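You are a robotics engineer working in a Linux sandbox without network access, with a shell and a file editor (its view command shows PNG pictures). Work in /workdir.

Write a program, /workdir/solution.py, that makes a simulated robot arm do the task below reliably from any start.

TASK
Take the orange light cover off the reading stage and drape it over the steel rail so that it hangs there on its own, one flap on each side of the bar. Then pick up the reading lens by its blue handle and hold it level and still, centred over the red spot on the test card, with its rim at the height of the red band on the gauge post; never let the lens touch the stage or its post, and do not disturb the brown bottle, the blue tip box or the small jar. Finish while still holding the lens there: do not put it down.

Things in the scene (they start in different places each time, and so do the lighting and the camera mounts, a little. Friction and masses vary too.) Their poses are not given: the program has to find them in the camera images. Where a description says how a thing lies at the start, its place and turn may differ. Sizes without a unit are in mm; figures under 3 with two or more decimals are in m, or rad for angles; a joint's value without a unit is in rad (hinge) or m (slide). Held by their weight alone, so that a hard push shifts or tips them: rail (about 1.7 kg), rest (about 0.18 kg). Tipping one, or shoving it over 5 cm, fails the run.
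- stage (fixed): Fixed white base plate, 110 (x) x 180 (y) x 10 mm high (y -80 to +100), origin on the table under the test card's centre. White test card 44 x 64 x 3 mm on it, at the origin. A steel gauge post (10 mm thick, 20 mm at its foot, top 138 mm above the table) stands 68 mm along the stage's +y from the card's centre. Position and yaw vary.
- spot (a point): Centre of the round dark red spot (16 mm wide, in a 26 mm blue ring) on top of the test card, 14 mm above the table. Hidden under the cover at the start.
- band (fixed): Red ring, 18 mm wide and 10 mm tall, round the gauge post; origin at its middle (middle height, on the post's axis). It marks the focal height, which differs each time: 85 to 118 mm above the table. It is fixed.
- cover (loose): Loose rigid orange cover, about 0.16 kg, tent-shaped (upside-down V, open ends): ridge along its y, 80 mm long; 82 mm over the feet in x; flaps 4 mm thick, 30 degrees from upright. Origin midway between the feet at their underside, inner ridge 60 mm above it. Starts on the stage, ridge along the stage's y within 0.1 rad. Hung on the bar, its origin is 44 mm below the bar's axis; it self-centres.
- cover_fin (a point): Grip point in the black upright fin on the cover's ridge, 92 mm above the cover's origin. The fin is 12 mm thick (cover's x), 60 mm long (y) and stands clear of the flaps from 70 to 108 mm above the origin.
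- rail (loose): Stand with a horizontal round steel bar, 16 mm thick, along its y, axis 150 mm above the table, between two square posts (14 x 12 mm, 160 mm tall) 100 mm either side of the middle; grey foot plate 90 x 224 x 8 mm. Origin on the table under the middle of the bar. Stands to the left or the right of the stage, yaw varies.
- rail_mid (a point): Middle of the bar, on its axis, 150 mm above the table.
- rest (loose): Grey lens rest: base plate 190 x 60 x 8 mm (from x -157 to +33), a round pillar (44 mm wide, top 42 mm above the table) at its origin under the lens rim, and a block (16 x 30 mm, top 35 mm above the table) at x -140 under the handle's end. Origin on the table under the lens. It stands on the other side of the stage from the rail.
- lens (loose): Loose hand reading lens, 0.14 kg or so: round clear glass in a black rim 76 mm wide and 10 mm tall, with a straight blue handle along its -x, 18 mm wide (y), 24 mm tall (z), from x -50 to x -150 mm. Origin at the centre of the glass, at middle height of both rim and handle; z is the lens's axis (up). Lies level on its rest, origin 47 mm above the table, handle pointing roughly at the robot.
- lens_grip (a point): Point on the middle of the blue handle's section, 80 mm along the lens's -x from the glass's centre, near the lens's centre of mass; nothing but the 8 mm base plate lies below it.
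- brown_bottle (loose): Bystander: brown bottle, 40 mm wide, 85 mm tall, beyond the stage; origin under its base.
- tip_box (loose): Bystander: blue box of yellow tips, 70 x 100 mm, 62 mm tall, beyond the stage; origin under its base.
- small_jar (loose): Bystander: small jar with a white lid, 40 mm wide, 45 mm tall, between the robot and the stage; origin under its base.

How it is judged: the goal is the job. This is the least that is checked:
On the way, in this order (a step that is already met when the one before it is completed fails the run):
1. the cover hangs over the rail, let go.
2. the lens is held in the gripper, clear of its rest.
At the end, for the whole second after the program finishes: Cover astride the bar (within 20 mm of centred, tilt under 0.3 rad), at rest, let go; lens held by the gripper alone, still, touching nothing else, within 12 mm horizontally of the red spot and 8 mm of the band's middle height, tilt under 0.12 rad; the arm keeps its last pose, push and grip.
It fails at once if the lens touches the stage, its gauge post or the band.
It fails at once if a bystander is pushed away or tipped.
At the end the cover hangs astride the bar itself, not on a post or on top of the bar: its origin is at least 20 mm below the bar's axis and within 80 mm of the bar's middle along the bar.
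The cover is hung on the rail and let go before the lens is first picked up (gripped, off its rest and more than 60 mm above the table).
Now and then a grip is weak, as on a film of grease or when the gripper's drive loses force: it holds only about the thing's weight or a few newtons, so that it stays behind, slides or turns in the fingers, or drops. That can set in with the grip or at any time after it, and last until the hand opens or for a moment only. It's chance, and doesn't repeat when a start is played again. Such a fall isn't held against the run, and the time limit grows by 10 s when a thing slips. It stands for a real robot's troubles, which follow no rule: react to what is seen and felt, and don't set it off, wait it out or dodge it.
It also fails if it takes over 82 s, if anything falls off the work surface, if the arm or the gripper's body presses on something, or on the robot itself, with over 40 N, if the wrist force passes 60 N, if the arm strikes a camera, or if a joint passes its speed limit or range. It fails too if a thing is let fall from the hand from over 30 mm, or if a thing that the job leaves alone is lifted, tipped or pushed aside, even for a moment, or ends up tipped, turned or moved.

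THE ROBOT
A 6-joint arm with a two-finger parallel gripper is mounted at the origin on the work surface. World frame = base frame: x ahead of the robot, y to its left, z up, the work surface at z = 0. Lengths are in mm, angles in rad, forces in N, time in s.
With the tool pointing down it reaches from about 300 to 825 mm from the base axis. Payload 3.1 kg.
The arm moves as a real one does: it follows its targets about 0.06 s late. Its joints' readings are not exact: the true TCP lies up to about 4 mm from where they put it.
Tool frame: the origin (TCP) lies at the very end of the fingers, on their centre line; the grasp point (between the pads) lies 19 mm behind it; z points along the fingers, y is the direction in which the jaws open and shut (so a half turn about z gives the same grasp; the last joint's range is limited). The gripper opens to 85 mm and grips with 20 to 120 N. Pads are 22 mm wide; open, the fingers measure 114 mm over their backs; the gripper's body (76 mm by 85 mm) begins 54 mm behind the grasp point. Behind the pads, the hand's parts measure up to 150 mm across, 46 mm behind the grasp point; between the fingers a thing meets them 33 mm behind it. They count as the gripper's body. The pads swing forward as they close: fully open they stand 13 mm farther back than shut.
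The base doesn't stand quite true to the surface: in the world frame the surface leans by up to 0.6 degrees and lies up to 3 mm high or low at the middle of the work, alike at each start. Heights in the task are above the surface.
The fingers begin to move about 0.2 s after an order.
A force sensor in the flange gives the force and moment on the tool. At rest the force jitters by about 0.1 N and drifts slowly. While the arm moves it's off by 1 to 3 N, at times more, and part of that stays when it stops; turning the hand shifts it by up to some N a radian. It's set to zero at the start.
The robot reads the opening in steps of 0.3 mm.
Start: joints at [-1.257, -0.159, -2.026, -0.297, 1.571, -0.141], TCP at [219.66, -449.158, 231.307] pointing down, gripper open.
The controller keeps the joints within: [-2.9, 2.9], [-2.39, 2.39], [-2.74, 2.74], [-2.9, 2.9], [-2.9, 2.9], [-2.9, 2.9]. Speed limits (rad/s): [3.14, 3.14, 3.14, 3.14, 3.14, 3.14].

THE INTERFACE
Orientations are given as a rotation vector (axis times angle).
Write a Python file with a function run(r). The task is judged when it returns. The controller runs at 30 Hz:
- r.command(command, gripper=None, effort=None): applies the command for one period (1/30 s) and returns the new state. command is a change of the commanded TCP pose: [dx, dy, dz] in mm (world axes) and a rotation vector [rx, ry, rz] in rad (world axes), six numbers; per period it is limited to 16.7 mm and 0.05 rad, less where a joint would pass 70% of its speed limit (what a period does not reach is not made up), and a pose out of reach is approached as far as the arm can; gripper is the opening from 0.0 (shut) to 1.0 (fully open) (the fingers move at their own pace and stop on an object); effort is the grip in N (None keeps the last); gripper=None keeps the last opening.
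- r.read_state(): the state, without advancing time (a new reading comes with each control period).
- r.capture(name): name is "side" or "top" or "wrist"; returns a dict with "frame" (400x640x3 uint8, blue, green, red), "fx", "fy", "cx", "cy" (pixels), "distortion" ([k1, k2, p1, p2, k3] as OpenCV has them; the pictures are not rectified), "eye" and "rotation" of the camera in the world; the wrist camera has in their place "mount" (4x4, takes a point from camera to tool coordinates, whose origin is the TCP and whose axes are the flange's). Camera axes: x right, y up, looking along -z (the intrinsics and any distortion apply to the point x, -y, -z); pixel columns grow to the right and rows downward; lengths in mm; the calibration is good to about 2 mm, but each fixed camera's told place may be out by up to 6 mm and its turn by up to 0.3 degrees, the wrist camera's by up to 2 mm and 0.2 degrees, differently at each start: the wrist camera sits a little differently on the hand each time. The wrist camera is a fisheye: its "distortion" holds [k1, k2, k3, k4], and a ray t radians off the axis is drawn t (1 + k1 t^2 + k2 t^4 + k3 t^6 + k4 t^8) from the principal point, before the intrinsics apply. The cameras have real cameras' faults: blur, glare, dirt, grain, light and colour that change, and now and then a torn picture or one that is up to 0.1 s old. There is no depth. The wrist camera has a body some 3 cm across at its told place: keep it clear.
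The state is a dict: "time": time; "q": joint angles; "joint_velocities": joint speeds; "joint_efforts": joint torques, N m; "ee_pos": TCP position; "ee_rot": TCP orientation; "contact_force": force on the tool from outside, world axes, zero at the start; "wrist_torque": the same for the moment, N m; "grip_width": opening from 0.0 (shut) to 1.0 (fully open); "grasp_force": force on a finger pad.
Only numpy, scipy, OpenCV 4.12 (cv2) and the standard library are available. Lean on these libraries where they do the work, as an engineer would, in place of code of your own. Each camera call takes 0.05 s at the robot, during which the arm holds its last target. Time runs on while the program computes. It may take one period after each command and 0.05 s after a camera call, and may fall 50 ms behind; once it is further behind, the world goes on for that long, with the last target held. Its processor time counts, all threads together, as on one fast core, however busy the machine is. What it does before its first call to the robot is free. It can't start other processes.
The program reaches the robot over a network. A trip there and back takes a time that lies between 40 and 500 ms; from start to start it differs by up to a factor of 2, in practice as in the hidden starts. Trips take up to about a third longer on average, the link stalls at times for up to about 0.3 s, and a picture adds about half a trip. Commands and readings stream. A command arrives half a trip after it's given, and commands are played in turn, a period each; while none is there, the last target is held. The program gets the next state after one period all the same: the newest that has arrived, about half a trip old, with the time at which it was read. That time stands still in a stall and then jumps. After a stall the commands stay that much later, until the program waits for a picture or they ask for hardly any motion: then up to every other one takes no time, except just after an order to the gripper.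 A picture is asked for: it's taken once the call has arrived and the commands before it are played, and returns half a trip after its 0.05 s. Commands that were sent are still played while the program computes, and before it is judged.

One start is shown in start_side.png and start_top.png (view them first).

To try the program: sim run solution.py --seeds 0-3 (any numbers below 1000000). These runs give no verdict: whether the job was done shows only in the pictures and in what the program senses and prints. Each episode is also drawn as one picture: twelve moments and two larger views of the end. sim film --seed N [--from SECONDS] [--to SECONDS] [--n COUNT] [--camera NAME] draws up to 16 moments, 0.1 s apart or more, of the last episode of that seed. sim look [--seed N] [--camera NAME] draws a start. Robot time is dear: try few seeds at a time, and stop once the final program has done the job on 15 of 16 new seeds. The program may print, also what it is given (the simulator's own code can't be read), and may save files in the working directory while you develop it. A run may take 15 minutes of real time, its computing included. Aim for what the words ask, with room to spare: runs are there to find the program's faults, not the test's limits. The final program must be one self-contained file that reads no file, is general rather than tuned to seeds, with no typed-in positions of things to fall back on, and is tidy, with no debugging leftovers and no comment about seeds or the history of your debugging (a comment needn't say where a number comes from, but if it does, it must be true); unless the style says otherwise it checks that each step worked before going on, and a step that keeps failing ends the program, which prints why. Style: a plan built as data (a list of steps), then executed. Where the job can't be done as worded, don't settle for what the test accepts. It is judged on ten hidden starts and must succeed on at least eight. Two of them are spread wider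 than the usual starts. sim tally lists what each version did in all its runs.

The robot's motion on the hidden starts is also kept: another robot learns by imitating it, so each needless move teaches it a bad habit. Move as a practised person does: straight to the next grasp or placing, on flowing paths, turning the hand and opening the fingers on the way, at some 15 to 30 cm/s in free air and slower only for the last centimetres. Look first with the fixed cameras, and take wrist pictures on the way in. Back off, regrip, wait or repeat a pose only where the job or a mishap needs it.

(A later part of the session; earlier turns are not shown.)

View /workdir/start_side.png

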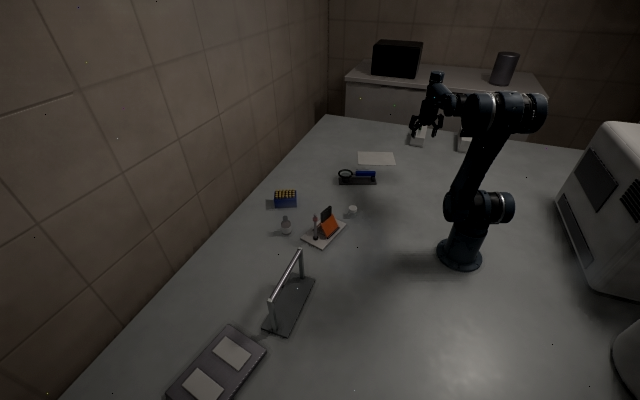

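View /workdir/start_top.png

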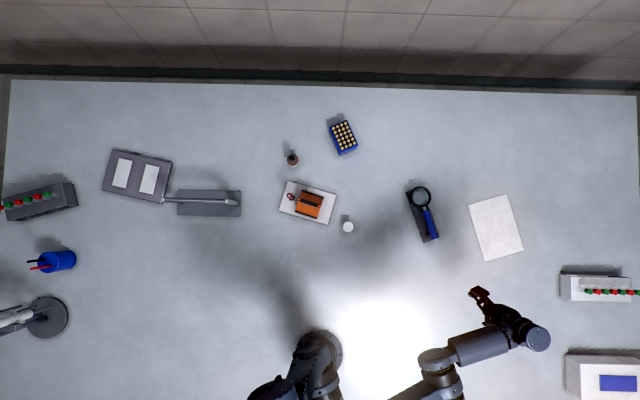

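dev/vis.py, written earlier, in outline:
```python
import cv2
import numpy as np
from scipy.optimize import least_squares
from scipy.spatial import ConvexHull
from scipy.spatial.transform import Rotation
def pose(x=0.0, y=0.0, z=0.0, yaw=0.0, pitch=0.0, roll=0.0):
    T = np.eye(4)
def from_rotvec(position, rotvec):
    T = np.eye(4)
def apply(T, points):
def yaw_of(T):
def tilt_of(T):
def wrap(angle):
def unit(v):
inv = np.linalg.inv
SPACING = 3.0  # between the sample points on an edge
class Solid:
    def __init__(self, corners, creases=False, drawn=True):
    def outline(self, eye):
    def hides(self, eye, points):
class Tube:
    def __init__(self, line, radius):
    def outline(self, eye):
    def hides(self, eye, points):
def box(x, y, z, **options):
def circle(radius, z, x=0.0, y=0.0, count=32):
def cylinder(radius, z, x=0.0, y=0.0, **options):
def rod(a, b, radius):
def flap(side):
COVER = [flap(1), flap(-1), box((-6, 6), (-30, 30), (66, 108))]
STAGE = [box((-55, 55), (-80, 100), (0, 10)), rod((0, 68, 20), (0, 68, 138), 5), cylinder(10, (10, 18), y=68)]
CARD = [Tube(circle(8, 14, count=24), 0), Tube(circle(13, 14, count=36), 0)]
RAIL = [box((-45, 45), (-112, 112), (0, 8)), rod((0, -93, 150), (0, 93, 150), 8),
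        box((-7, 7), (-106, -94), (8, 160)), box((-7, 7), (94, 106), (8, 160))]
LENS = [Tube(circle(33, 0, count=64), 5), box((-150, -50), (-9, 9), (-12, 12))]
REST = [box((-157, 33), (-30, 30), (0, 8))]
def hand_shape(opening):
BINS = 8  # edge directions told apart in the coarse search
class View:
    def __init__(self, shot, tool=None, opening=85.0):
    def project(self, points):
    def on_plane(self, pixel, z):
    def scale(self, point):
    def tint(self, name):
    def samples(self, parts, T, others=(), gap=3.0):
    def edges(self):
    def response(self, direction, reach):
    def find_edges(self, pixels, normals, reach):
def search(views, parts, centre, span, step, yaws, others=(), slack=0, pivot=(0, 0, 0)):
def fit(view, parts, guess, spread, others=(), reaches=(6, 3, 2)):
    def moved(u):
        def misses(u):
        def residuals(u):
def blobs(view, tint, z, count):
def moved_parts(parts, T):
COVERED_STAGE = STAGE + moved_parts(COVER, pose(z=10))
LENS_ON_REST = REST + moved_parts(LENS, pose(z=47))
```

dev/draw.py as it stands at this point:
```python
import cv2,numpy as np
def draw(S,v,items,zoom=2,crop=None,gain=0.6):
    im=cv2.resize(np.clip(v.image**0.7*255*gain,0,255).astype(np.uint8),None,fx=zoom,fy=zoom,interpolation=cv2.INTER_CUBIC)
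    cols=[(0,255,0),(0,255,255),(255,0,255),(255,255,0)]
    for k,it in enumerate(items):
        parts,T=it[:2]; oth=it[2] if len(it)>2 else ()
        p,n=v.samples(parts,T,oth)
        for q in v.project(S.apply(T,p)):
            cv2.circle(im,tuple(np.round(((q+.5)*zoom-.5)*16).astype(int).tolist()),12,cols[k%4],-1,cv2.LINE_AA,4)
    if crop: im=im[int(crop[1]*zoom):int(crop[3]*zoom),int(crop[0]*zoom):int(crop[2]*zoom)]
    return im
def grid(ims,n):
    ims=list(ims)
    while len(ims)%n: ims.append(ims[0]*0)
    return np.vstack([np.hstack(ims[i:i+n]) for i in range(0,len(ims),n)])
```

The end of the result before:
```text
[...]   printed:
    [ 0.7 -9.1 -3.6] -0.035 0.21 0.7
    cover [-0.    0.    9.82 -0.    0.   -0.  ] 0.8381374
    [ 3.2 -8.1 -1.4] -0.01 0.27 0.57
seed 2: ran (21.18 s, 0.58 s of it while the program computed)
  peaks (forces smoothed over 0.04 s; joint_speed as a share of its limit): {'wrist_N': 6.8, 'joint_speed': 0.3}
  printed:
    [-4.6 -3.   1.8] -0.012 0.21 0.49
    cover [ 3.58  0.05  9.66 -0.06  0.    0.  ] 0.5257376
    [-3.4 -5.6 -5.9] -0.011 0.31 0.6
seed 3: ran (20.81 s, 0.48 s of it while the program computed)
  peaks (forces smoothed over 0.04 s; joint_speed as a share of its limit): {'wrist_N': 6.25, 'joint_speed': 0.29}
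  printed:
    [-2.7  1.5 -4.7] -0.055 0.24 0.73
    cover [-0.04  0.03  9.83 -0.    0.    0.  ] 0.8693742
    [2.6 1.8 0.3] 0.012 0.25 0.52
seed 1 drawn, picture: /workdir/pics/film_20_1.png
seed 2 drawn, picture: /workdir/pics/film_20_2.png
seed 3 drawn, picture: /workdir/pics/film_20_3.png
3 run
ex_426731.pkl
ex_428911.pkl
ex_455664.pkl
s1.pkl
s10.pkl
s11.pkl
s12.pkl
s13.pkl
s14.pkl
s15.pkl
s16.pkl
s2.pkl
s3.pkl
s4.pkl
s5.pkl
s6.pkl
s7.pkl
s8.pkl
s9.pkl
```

```bash
cd /workdir; cat > dev/t2.py <<'E'
import sys,pickle,glob; sys.path.insert(0,'dev')
import vis as S, numpy as np, cv2; from draw import *
ims=[]
for f in sorted(glob.glob('data/ex_*')):
    d=pickle.load(open(f,'rb'))
    ims+=[c['frame'] for t,n,c,s,i in d['shots'] if n=='wrist']
cv2.imwrite('pics/m.png',grid(ims[:12],3));cv2.imwrite('pics/m2.png',grid(ims[12:],3))
for k,(v,g,s) in enumerate(d['log']):
    if k%4==0: print(k,round(s['time'],2),v[:3].round(1),(s['ee_pos']-v[:3]).round(1),g,round(s['grip_width']*85,1),round(s['grasp_force'],1),s['contact_force'].round(1),s['wrist_torque'].round(3))
E
python3 dev/t2.py
```

View /workdir/pics/m.png

View /workdir/pics/m2.png

```text
0 0.57 [ 219.7 -447.1  229.5] [-0.  -0.1  0.2] None 85.1 0.0 [-0.3 -0.3  0.2] [ 0.01   0.007 -0.013]
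4 0.71 [ 222.9 -442.6  229.3] [-3.3 -4.5  0.5] None 85.1 0.0 [-0.1 -0.2 -0.6] [0.007 0.005 0.004]
8 0.84 [ 236.8 -423.7  228.1] [-16.1 -21.8   5.8] None 85.1 0.0 [-1.  -0.2 -1.1] [-0.081  0.017 -0.004]
12 0.97 [ 258.  -394.7  226.3] [-20.6 -29.7   6.7] None 85.1 0.0 [-1.  -0.6 -1.8] [-0.047  0.109  0.005]
16 1.1 [ 279.9 -364.8  224.4] [-21.4 -32.9   7.9] None 85.1 0.0 [ 0.6 -0.1 -1.5] [ 0.003 -0.     0.001]
20 1.24 [ 301.8 -334.9  222.5] [-19.4 -31.2   8.2] None 85.1 0.0 [0.2 0.3 1.3] [ 0.015  0.008 -0.003]
24 1.38 [ 323.7 -304.9  220.6] [-18.9 -31.2   8.3] None 85.1 0.0 [-0.2 -0.9  0.7] [ 0.013 -0.02   0.012]
28 1.51 [ 345.6 -275.   218.8] [-18.6 -31.1   8.3] None 85.1 0.0 [-1.  -2.1 -2. ] [-0.002  0.006 -0.002]
32 1.64 [ 367.5 -245.   216.9] [-18.6 -30.5   7.6] None 85.1 0.0 [-1.1 -0.6 -0.4] [ 0.02   0.013 -0.   ]
36 1.77 [ 389.4 -215.1  215. ] [-18.9 -29.9   8.2] None 85.1 0.0 [ 0.4 -1.  -0.4] [ 0.017 -0.001  0.009]
40 1.91 [ 411.3 -185.2  213.1] [-19.7 -29.2   7.1] None 85.1 0.0 [ 0.1 -2.  -1.5] [-0.004  0.01  -0.005]
44 2.04 [ 433.2 -155.2  211.3] [-21.1 -28.4   4.3] None 85.1 0.0 [-1.9 -1.5 -0.4] [-0.004  0.003  0.01 ]
48 2.17 [ 455.1 -125.3  209.4] [-20.9 -28.7   4.6] None 85.1 0.0 [-1.   0.2 -2.2] [ 0.013  0.007 -0.013]
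52 2.31 [477.  -95.3 207.5] [-20.8 -29.    4.6] None 85.1 0.0 [ 1.5 -1.4 -1.6] [-0.001 -0.004  0.008]
56 2.44 [498.9 -65.4 205.6] [-20.7 -29.2   4.7] None 85.1 0.0 [-0.4 -2.3 -0. ] [-0.001  0.006  0.002]
60 2.58 [520.8 -35.5 203.8] [-20.6 -29.5   4.8] None 85.1 0.0 [-0.4 -0.9 -2.1] [ 0.006 -0.006  0.003]
64 2.71 [542.5  -5.8 201.9] [-20.2 -29.4   4.8] None 85.1 0.0 [ 0.4 -1.  -1.8] [0.004 0.002 0.001]
68 2.84 [559.   16.7 200.5] [-15.4 -22.8   4.4] None 85.1 0.0 [ 1.8 -0.8  0.1] [ 0.012 -0.038  0.011]
72 2.98 [564.4  24.1 200. ] [-6.2 -3.8  3.4] None 85.1 0.0 [ 0.5 -0.8 -2. ] [ 0.036 -0.013  0.012]
76 3.11 [564.6  24.4 200. ] [-1.4 -0.3  3. ] None 85.1 0.0 [ 0.  -0.5 -1.4] [ 0.004 -0.019 -0.007]
80 3.48 [564.6  24.4 199.7] [-0.2 -0.5  2.2] 0.55 85.1 0.0 [ 0.1 -1.2 -0.9] [ 0.005  0.002 -0.005]
84 3.62 [564.5  24.5 192.8] [ 0.8 -0.8  9. ] 0.55 85.1 0.0 [-0.5 -1.  -1.4] [0.006 0.017 0.01 ]
88 3.75 [563.9  24.8 171.8] [ 4.  -1.8 25. ] 0.55 75.2 0.0 [0.1 0.  1.3] [ 0.011 -0.005 -0.001]
92 3.88 [563.2  25.3 144.1] [ 3.6 -2.1 28.8] 0.55 56.2 0.0 [ 0.  -0.   0.3] [ 0.001 -0.004  0.018]
96 4.02 [562.6  25.7 116.8] [ 3.4 -2.5 27.7] 0.55 46.6 0.0 [ 1.6 -1.8 -0.6] [ 0.003 -0.014  0.014]
100 4.15 [562.1  25.9  96. ] [ 3.1 -2.9 21.3] 0.55 46.6 0.0 [ 0.9 -1.2 -2.1] [-0.003 -0.001 -0.009]
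104 4.28 [562.   26.   84.9] [ 2.5 -2.9 12.8] 0.55 46.6 0.0 [ 0.4 -0.9 -0.9] [-0.006  0.01  -0.002]
108 4.42 [562.   26.   79.4] [ 2.1 -2.8  7.9] 0.55 46.6 0.0 [-0.1 -0.3 -0.5] [0.001 0.001 0.005]
112 4.55 [562.   26.   78.2] [ 1.1 -2.8  3.7] 0.55 46.6 0.0 [ 0.  -0.7 -0.5] [-0.009  0.005 -0.005]
116 4.68 [562.   26.   78.2] [ 0.8 -2.7  2.5] 0.0 46.6 0.0 [ 0.2 -0.4 -0.4] [ 0.013  0.007 -0.009]
120 4.82 [562.   26.   78.2] [ 0.5 -2.7  2.3] 0.0 46.6 0.0 [-0.3  0.  -0.3] [ 0.007  0.011 -0.011]
124 4.95 [562.   26.   78.2] [ 0.3 -2.7  2.1] 0.0 32.3 0.0 [-0.6 -0.2 -0.3] [ 0.01   0.002 -0.006]
128 5.08 [562.   26.   78.2] [ 0.2 -2.7  2. ] 0.0 12.3 0.0 [ 0.  -0.6 -0.5] [ 0.015 -0.014 -0.002]
132 5.22 [562.   26.   78.2] [ 0.3 -2.7  2.1] 0.0 11.2 50.8 [ 0.2 -0.6 -0.4] [ 0.03  -0.022 -0.008]
136 5.35 [562.   26.   78.2] [ 0.3 -2.5  2.1] 0.0 11.2 50.8 [ 0.8 -0.5  0.1] [-0.022 -0.013 -0.   ]
140 5.61 [562.   26.   78.5] [ 0.3 -2.5  1.9] None 11.2 50.8 [ 0.8 -0.8  0.3] [-0.053 -0.039  0.012]
144 5.74 [562.   26.   85.6] [ 0.2 -2.5 -5.3] None 11.2 50.8 [ 0.9 -0.7  0.3] [-0.038 -0.041  0.005]
148 5.88 [562.   26.  107.4] [ -5.   -1.9 -25.1] None 11.2 50.4 [-1.3  0.3 -5.6] [-0.011  0.092  0.004]
152 6.01 [562.1  26.  136.1] [ -4.9  -1.9 -31. ] None 11.2 50.4 [-1.4 -0.7 -3.8] [ 0.018 -0.026  0.01 ]
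156 6.14 [562.1  26.1 165. ] [ -3.9  -2.  -30.5] None 11.2 50.4 [ 0.1 -2.2 -2.3] [ 0.006 -0.014  0.017]
160 6.28 [562.2  26.  193.9] [ -3.6  -2.  -30.6] None 11.2 50.4 [ 0.  -0.  -3.2] [-0.01  -0.017  0.002]
164 6.41 [562.3  21.  219. ] [ -3.2   3.  -27. ] None 11.2 50.4 [ 1.7  0.5 -2.8] [-0.01  -0.022  0.002]
168 6.54 [562.6  -0.7 231.4] [ -2.6  20.7 -15.2] None 11.2 50.4 [-0.3  1.2 -1.9] [ 0.218 -0.016 -0.015]
172 6.67 [563.  -33.7 235.1] [-2.3 30.  -8. ] None 11.2 50.4 [ 0.2  1.6 -1.7] [ 0.069 -0.023  0.002]
176 6.81 [563.4 -67.9 237.9] [-2.6 30.6 -7. ] None 11.2 50.4 [ 0.6 -0.5 -3. ] [-0.006 -0.01  -0.011]
180 6.94 [ 563.8 -102.1  240.7] [-2.1 30.5 -4.1] None 11.2 50.4 [ 0.3 -0.4 -2.3] [-0.002 -0.009 -0.007]
184 7.08 [ 564.2 -136.4  243.5] [-2.  30.6 -4.1] None 11.2 50.4 [ 0.4 -1.6 -1.6] [-0.018  0.008 -0.003]
188 7.21 [ 564.6 -170.6  246.4] [-1.8 30.7 -4.1] None 11.2 50.4 [ 0.9  0.3 -2.8] [ 0.006 -0.027  0.014]
192 7.32 [ 565.1 -204.4  249.2] [-1.6 36.9 -4.7] None 11.2 50.4 [-0.5 -1.1 -2. ] [-0.002 -0.015  0.011]
196 7.47 [ 565.4 -230.2  251.3] [-5.1 25.6 -4.3] None 11.2 50.4 [ -4.1 -10.7  -3. ] [-1.228  0.593  0.016]
200 7.61 [ 565.5 -238.6  252. ] [ 0.4 19.5 -1.1] None 11.2 50.5 [-0.3 -1.1 -1.3] [-0.072 -0.065  0.018]
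204 7.74 [ 565.5 -239.   252. ] [-2.6 -4.   0.5] None 11.2 50.4 [-0.3 -3.  -2.8] [-0.273  0.074  0.001]
208 8.02 [ 565.5 -239.   251.8] [-0.6 -3.1  1.7] None 11.2 50.4 [ 0.2 -1.  -2.4] [ 0.001 -0.013 -0.003]
212 8.15 [ 565.5 -239.   246.9] [-0.6 -3.1  6.6] None 11.2 50.4 [ 0.2 -1.1 -2.3] [-0.001 -0.012  0.01 ]
216 8.28 [ 565.5 -239.   231.8] [ 1.2 -4.2 19.2] None 11.2 50.4 [ 0.1 -0.8  0.2] [-0.032 -0.036  0.004]
220 8.42 [ 565.5 -239.   212.2] [ 0.8 -3.1 20.4] None 11.2 50.4 [-0.3 -2.  -2.8] [0.015 0.019 0.006]
224 8.55 [ 565.5 -239.   195.9] [ 0.7 -2.9 16.8] None 11.2 50.4 [ 1.  -1.2 -2.7] [-0.004  0.001 -0.002]
228 8.68 [ 565.5 -239.   187.3] [ 0.5 -2.8  9.8] None 11.2 50.4 [ 0.5 -1.1 -1.9] [-0.007  0.005  0.002]
232 8.82 [ 565.5 -239.   183. ] [ 0.5 -2.5  6.1] None 11.2 50.4 [ 0.4 -1.1 -2.8] [-0.004 -0.011  0.011]
236 8.95 [ 565.5 -239.   181.2] [ 0.4 -2.2  3.8] None 11.2 50.4 [ 0.6 -0.8 -2.2] [-0.001  0.002  0.001]
240 9.08 [ 565.5 -239.   181. ] [ 0.3 -2.   2.2] None 11.2 50.4 [ 0.5 -0.4 -2.4] [ 0.007 -0.007  0.007]
244 9.35 [ 565.5 -239.   181. ] [ 0.2 -1.9  2. ] 0.6 11.2 50.4 [-0.2 -0.8 -2.1] [-0.005  0.     0.006]
248 9.48 [ 565.5 -239.   181. ] [ 0.1 -2.   1.9] 0.6 11.2 50.4 [-0.1 -1.  -1.8] [-0.013 -0.009 -0.007]
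252 9.62 [ 565.5 -239.   181. ] [ 0.2 -2.   2.1] 0.6 17.0 0.0 [ 0.1 -1.2 -0.2] [-0.001  0.004  0.009]
256 9.75 [ 565.5 -239.   181. ] [ 0.2 -2.   2.1] 0.6 36.8 0.0 [ 0.5 -1.1  0. ] [-0.003 -0.004  0.011]
260 9.88 [ 565.5 -239.   181.3] [ 0.2 -2.   1.9] 1.0 51.1 0.0 [ 0.4 -1.3  0.1] [-0.005 -0.011  0.012]
264 10.02 [ 565.5 -239.   187.6] [ 0.2 -2.  -4.4] 1.0 51.1 0.0 [ 0.4 -0.5 -0.1] [-0.017 -0.009  0.007]
268 10.15 [ 565.5 -239.   206.9] [ -2.7  -0.4 -23.8] 1.0 60.3 0.0 [-0.2 -1.3 -3.4] [0.002 0.01  0.001]
272 10.28 [ 564.5 -236.3  229.8] [ -0.5  -3.7 -24.4] 1.0 78.6 0.0 [ 0.5 -3.  -0.2] [-0.019 -0.03  -0.002]
276 10.42 [ 558.3 -219.3  239.9] [  3.9 -19.1 -11.6] 1.0 85.1 0.0 [-1.  -2.9 -1.3] [-0.06  -0.044  0.003]
280 10.55 [ 546.8 -187.7  236.9] [ 10.7 -32.5   5.2] 1.0 85.1 0.0 [ 0.6 -1.7  1.7] [-0.073 -0.064  0.013]
284 10.68 [ 534.4 -153.6  231.5] [ 10.  -33.    4.7] 1.0 85.1 0.0 [-0.6 -1.6 -2.5] [ 0.006 -0.002  0.011]
288 10.82 [ 521.9 -119.4  226.1] [ 10.2 -32.8   5.2] 1.0 85.1 0.0 [-0.6  0.9  0.1] [ 0.018 -0.     0.005]
292 10.95 [509.5 -85.2 220.7] [ 10.3 -32.8   5.5] 1.0 85.1 0.0 [ 0.6 -0.5 -1.9] [ 0.006 -0.009  0.001]
296 11.08 [497.  -51.1 215.3] [ 10.4 -32.8   5.8] 1.0 85.1 0.0 [ 0.1  0.7 -2.5] [ 0.007 -0.018  0.   ]
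300 11.22 [484.6 -16.9 209.9] [ 13.8 -32.4   7. ] 1.0 85.1 0.0 [-1.   0.8  0.9] [0.029 0.069 0.007]
304 11.35 [472.1  17.3 204.5] [ 16.2 -47.2   8.4] 1.0 85.1 0.0 [-0.7  0.5 -0.7] [0.031 0.037 0.001]
308 11.48 [459.7  51.4 199.1] [ 16.4 -44.1   8.8] 1.0 85.1 0.0 [-2.2 -0.3 -1.9] [-0.018  0.001 -0.008]
312 11.62 [447.2  85.6 193.7] [ 16.4 -45.5   8.9] 1.0 85.1 0.0 [ 0.8 -0.3 -1.3] [ 0.001 -0.002  0.003]
316 11.75 [434.8 119.8 188.3] [ 16.4 -45.5   9. ] 1.0 85.1 0.0 [ 1.  -0.4 -2.1] [ 0.013  0.012 -0.003]
320 11.88 [422.3 153.9 182.9] [ 16.4 -45.5   9. ] 1.0 85.1 0.0 [ 2.2  0.2 -0.2] [ 0.011  0.021 -0.01 ]
324 12.02 [409.9 188.1 177.5] [ 16.3 -45.5   9.3] 1.0 85.1 0.0 [ 0.3 -1.  -1.9] [-0.005  0.024 -0.01 ]
328 12.15 [397.4 222.2 172.1] [ 16.8 -45.4  11.7] 1.0 85.1 0.0 [-0.7 -1.  -0. ] [-0.001  0.016 -0.005]
332 12.28 [385.  256.3 166.8] [ 16.7 -45.3  11.8] 1.0 85.1 0.0 [-2.1  0.6  1.5] [0.003 0.012 0.002]
336 12.42 [374.4 285.4 162.2] [ 12.5 -41.2   7.7] 1.0 85.1 0.0 [-0.1  0.2 -1.7] [-0.007  0.026 -0.014]
340 12.55 [369.8 298.  160.2] [  3.6 -21.7   3.1] 1.0 85.1 0.0 [-1.2 -0.3 -0.4] [ 0.039  0.024 -0.007]
344 12.68 [369.4 299.1 160. ] [-2.7 -4.8  0.6] None 85.1 0.0 [-1.9  1.3 -0.6] [ 0.078  0.075 -0.007]
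348 13.29 [369.4 299.1 159.9] [-0.5 -1.6  1.7] 0.6 85.1 0.0 [-1.9 -0.3 -1.3] [ 0.004  0.043 -0.011]
352 13.43 [369.5 299.1 155.7] [-0.1 -1.6  6. ] 0.6 85.1 0.0 [-1.9 -0.1 -0.8] [0.002 0.034 0.008]
356 13.56 [369.9 299.3 137.5] [ 2.9 -0.1 22.4] 0.6 79.3 0.0 [-1.5 -0.2 -0.2] [ 0.004  0.008 -0.003]
360 13.69 [370.5 299.5 109.8] [ 2.9 -0.1 29.6] 0.6 61.3 0.0 [-2.2 -0.8  0.2] [-0.004  0.017  0.004]
364 13.82 [371.1 299.7  81.1] [ 2.7 -0.2 29.5] 0.6 51.1 0.0 [-0.2 -1.9 -0. ] [-0.006  0.022 -0.006]
368 13.96 [371.7 299.9  55.5] [ 2.9 -0.2 26.3] 0.6 51.1 0.0 [-2.2 -0.5  0.4] [-0.002  0.022 -0.016]
372 14.08 [371.9 299.9  39.6] [ 2.9 -0.3 18.4] 0.6 51.1 0.0 [-3.2  0.7 -0.8] [0.004 0.022 0.007]
376 14.22 [371.9 299.9  31.1] [ 3.1 -0.3 11.1] 0.6 51.1 0.0 [-1.  -1.  -0.8] [-0.     0.036  0.013]
380 14.36 [371.9 299.9  26.9] [ 2.4 -0.7  6.9] 0.6 51.1 0.0 [-1.  -0.3 -0.9] [0.006 0.028 0.   ]
384 14.49 [371.9 299.9  26.2] [ 1.2 -1.3  3.2] 0.6 51.1 0.0 [-1.3  0.6 -1.1] [0.007 0.029 0.004]
388 14.62 [371.9 299.9  26.2] [ 0.8 -1.6  2.5] 0.0 51.1 0.0 [-2.1  0.2 -0.9] [ 0.017  0.031 -0.001]
392 14.76 [371.9 299.9  26.2] [ 0.5 -1.8  2.2] 0.0 50.4 0.0 [-2.4  0.6 -0.9] [0.012 0.033 0.007]
396 14.89 [371.9 299.9  26.2] [ 0.3 -1.9  2. ] 0.0 31.7 0.0 [-2.2  0.5 -0.9] [-0.003  0.036 -0.011]
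400 15.03 [371.9 299.9  26.2] [ 0.6 -1.7  2.3] 0.0 16.7 81.2 [-3.6 -1.   7.5] [-0.077  0.27  -0.012]
404 15.16 [371.9 299.9  26.2] [ 0.6 -1.8  2.3] 0.0 16.7 80.0 [-2.  -0.6  2. ] [-0.021  0.073  0.007]
408 15.29 [371.9 299.9  26.2] [ 0.6 -1.8  2.3] 0.0 16.7 80.0 [-2.1 -0.7  2.3] [-0.029  0.142  0.009]
412 15.56 [371.9 299.9  27.2] [ 0.6 -1.8  1.4] None 16.7 80.0 [-1.9 -0.6  2.2] [-0.058  0.118  0.004]
416 15.69 [371.9 299.9  37.8] [ 0.  -2.3 -9.2] None 16.7 79.7 [ 0.5  0.5 -0.2] [ 0.165 -0.244 -0.012]
420 15.82 [371.9 299.9  62.4] [ -3.5  -4.8 -25.1] None 16.7 79.4 [-1.  -0.9 -4.2] [ 0.006 -0.001 -0.01 ]
424 15.96 [371.9 299.9  91.2] [ -5.   -5.6 -30.2] None 16.7 79.4 [-0.5 -0.7 -2.8] [ 0.013  0.022 -0.006]
428 16.09 [371.9 299.9 120.1] [ -4.3  -5.1 -29.8] None 16.7 79.4 [-3.2 -0.3 -4. ] [ 0.021  0.019 -0.004]
432 16.23 [373.7 295.4 144.6] [ -5.7  -0.5 -25.9] None 16.7 79.4 [-0.1 -0.9 -1.1] [0.014 0.024 0.   ]
436 16.36 [381.5 276.1 154.9] [-10.5  13.3 -12.9] None 16.7 79.4 [-2.5  0.2 -1.6] [ 0.133  0.09  -0.007]
440 16.49 [393.3 246.7 155.3] [-12.1  22.4  -3. ] None 16.7 79.4 [-1.9  0.4 -3. ] [ 0.072  0.06  -0.005]
444 16.62 [405.6 216.3 154.8] [-11.1  23.5  -0.7] None 16.7 79.4 [-2.5  0.7 -1.8] [-0.003  0.045 -0.002]
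448 16.76 [417.8 185.8 154.3] [-11.   23.5  -0.7] None 16.7 79.4 [-0.8 -0.3 -2.4] [0.03  0.046 0.008]
452 16.89 [430.1 155.4 153.7] [-11.2  23.5  -0.9] None 16.7 79.4 [-2.2  1.6 -3.7] [ 0.019  0.044 -0.004]
456 17.02 [442.3 125.  153.2] [-11.9  23.4  -0.6] None 16.7 79.4 [-0.8 -0.5 -1.4] [ 0.014  0.014 -0.01 ]
460 17.16 [454.6  94.5 152.7] [-15.4  23.2  -3.3] None 16.7 79.4 [-1.1  1.1 -4.9] [-0.009  0.066 -0.001]
464 17.29 [466.8  64.2 152.1] [-16.   23.5  -4. ] None 16.7 79.3 [-0.5 -0.2 -3.2] [ 0.012  0.027 -0.003]
468 17.42 [477.3  38.2 151.7] [-15.1  21.4  -4. ] None 16.7 79.3 [-1.4 -1.7 -3.2] [-0.02   0.015 -0.007]
472 17.56 [481.8  27.1 151.5] [-9.   3.5 -4.3] None 16.7 79.3 [-2.   0.  -1.8] [-0.001  0.002 -0.007]
476 17.69 [482.2  26.1 151.5] [-3.9 -4.2 -2.2] None 16.7 79.3 [-0.8 -0.3 -1.6] [-0.009  0.011  0.003]
480 17.95 [482.2  26.1 151.4] [-0.9 -4.5  0.8] None 16.7 79.2 [-1.4  0.1 -2.5] [-0.017  0.039 -0.004]
484 18.08 [482.2  26.1 148.6] [-0.4 -3.5  4. ] None 16.7 79.2 [-1.4 -0.2 -2.4] [0.005 0.051 0.001]
488 18.22 [482.1  26.1 136.6] [ 2.6 -2.9 15.3] None 16.7 79.2 [-0.1 -1.2 -1.1] [-0.001  0.037 -0.01 ]
492 18.35 [482.1  26.  118.2] [ 3.3 -2.6 20.9] None 16.7 79.3 [-0.9  0.9 -1.7] [-0.014  0.043 -0.005]
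496 18.48 [482.1  26.   99.2] [ 3.2 -2.5 20.9] None 16.7 79.3 [-1.3  0.7 -1.4] [-0.001  0.045 -0.002]
500 18.62 [482.   26.   83.1] [ 3.2 -2.5 17.9] None 16.7 79.3 [ 0.1  0.8 -2.8] [0.011 0.042 0.012]
504 18.75 [482.   26.   76.1] [ 2.8 -2.5  9.5] None 16.7 79.3 [-1.6  0.  -3.9] [-0.005  0.055 -0.006]
508 18.88 [482.   26.   75.5] [ 2.  -2.4  3.8] None 16.7 79.3 [-1.2  0.3 -2.9] [0.005 0.059 0.005]
512 19.15 [482.   26.   75.5] [ 0.7 -2.2  2.4] None 16.7 79.3 [-1.2 -0.2 -2.5] [-0.009  0.029 -0.013]
516 19.28 [482.   26.   75.5] [ 0.4 -2.1  2. ] None 16.7 79.3 [-1.5 -0.5 -1.8] [ 0.001  0.044 -0.007]
520 19.42 [482.   26.   75.5] [ 0.2 -2.1  1.9] None 16.7 79.3 [-1.3 -0.7 -1.6] [-0.011  0.051 -0.008]
```

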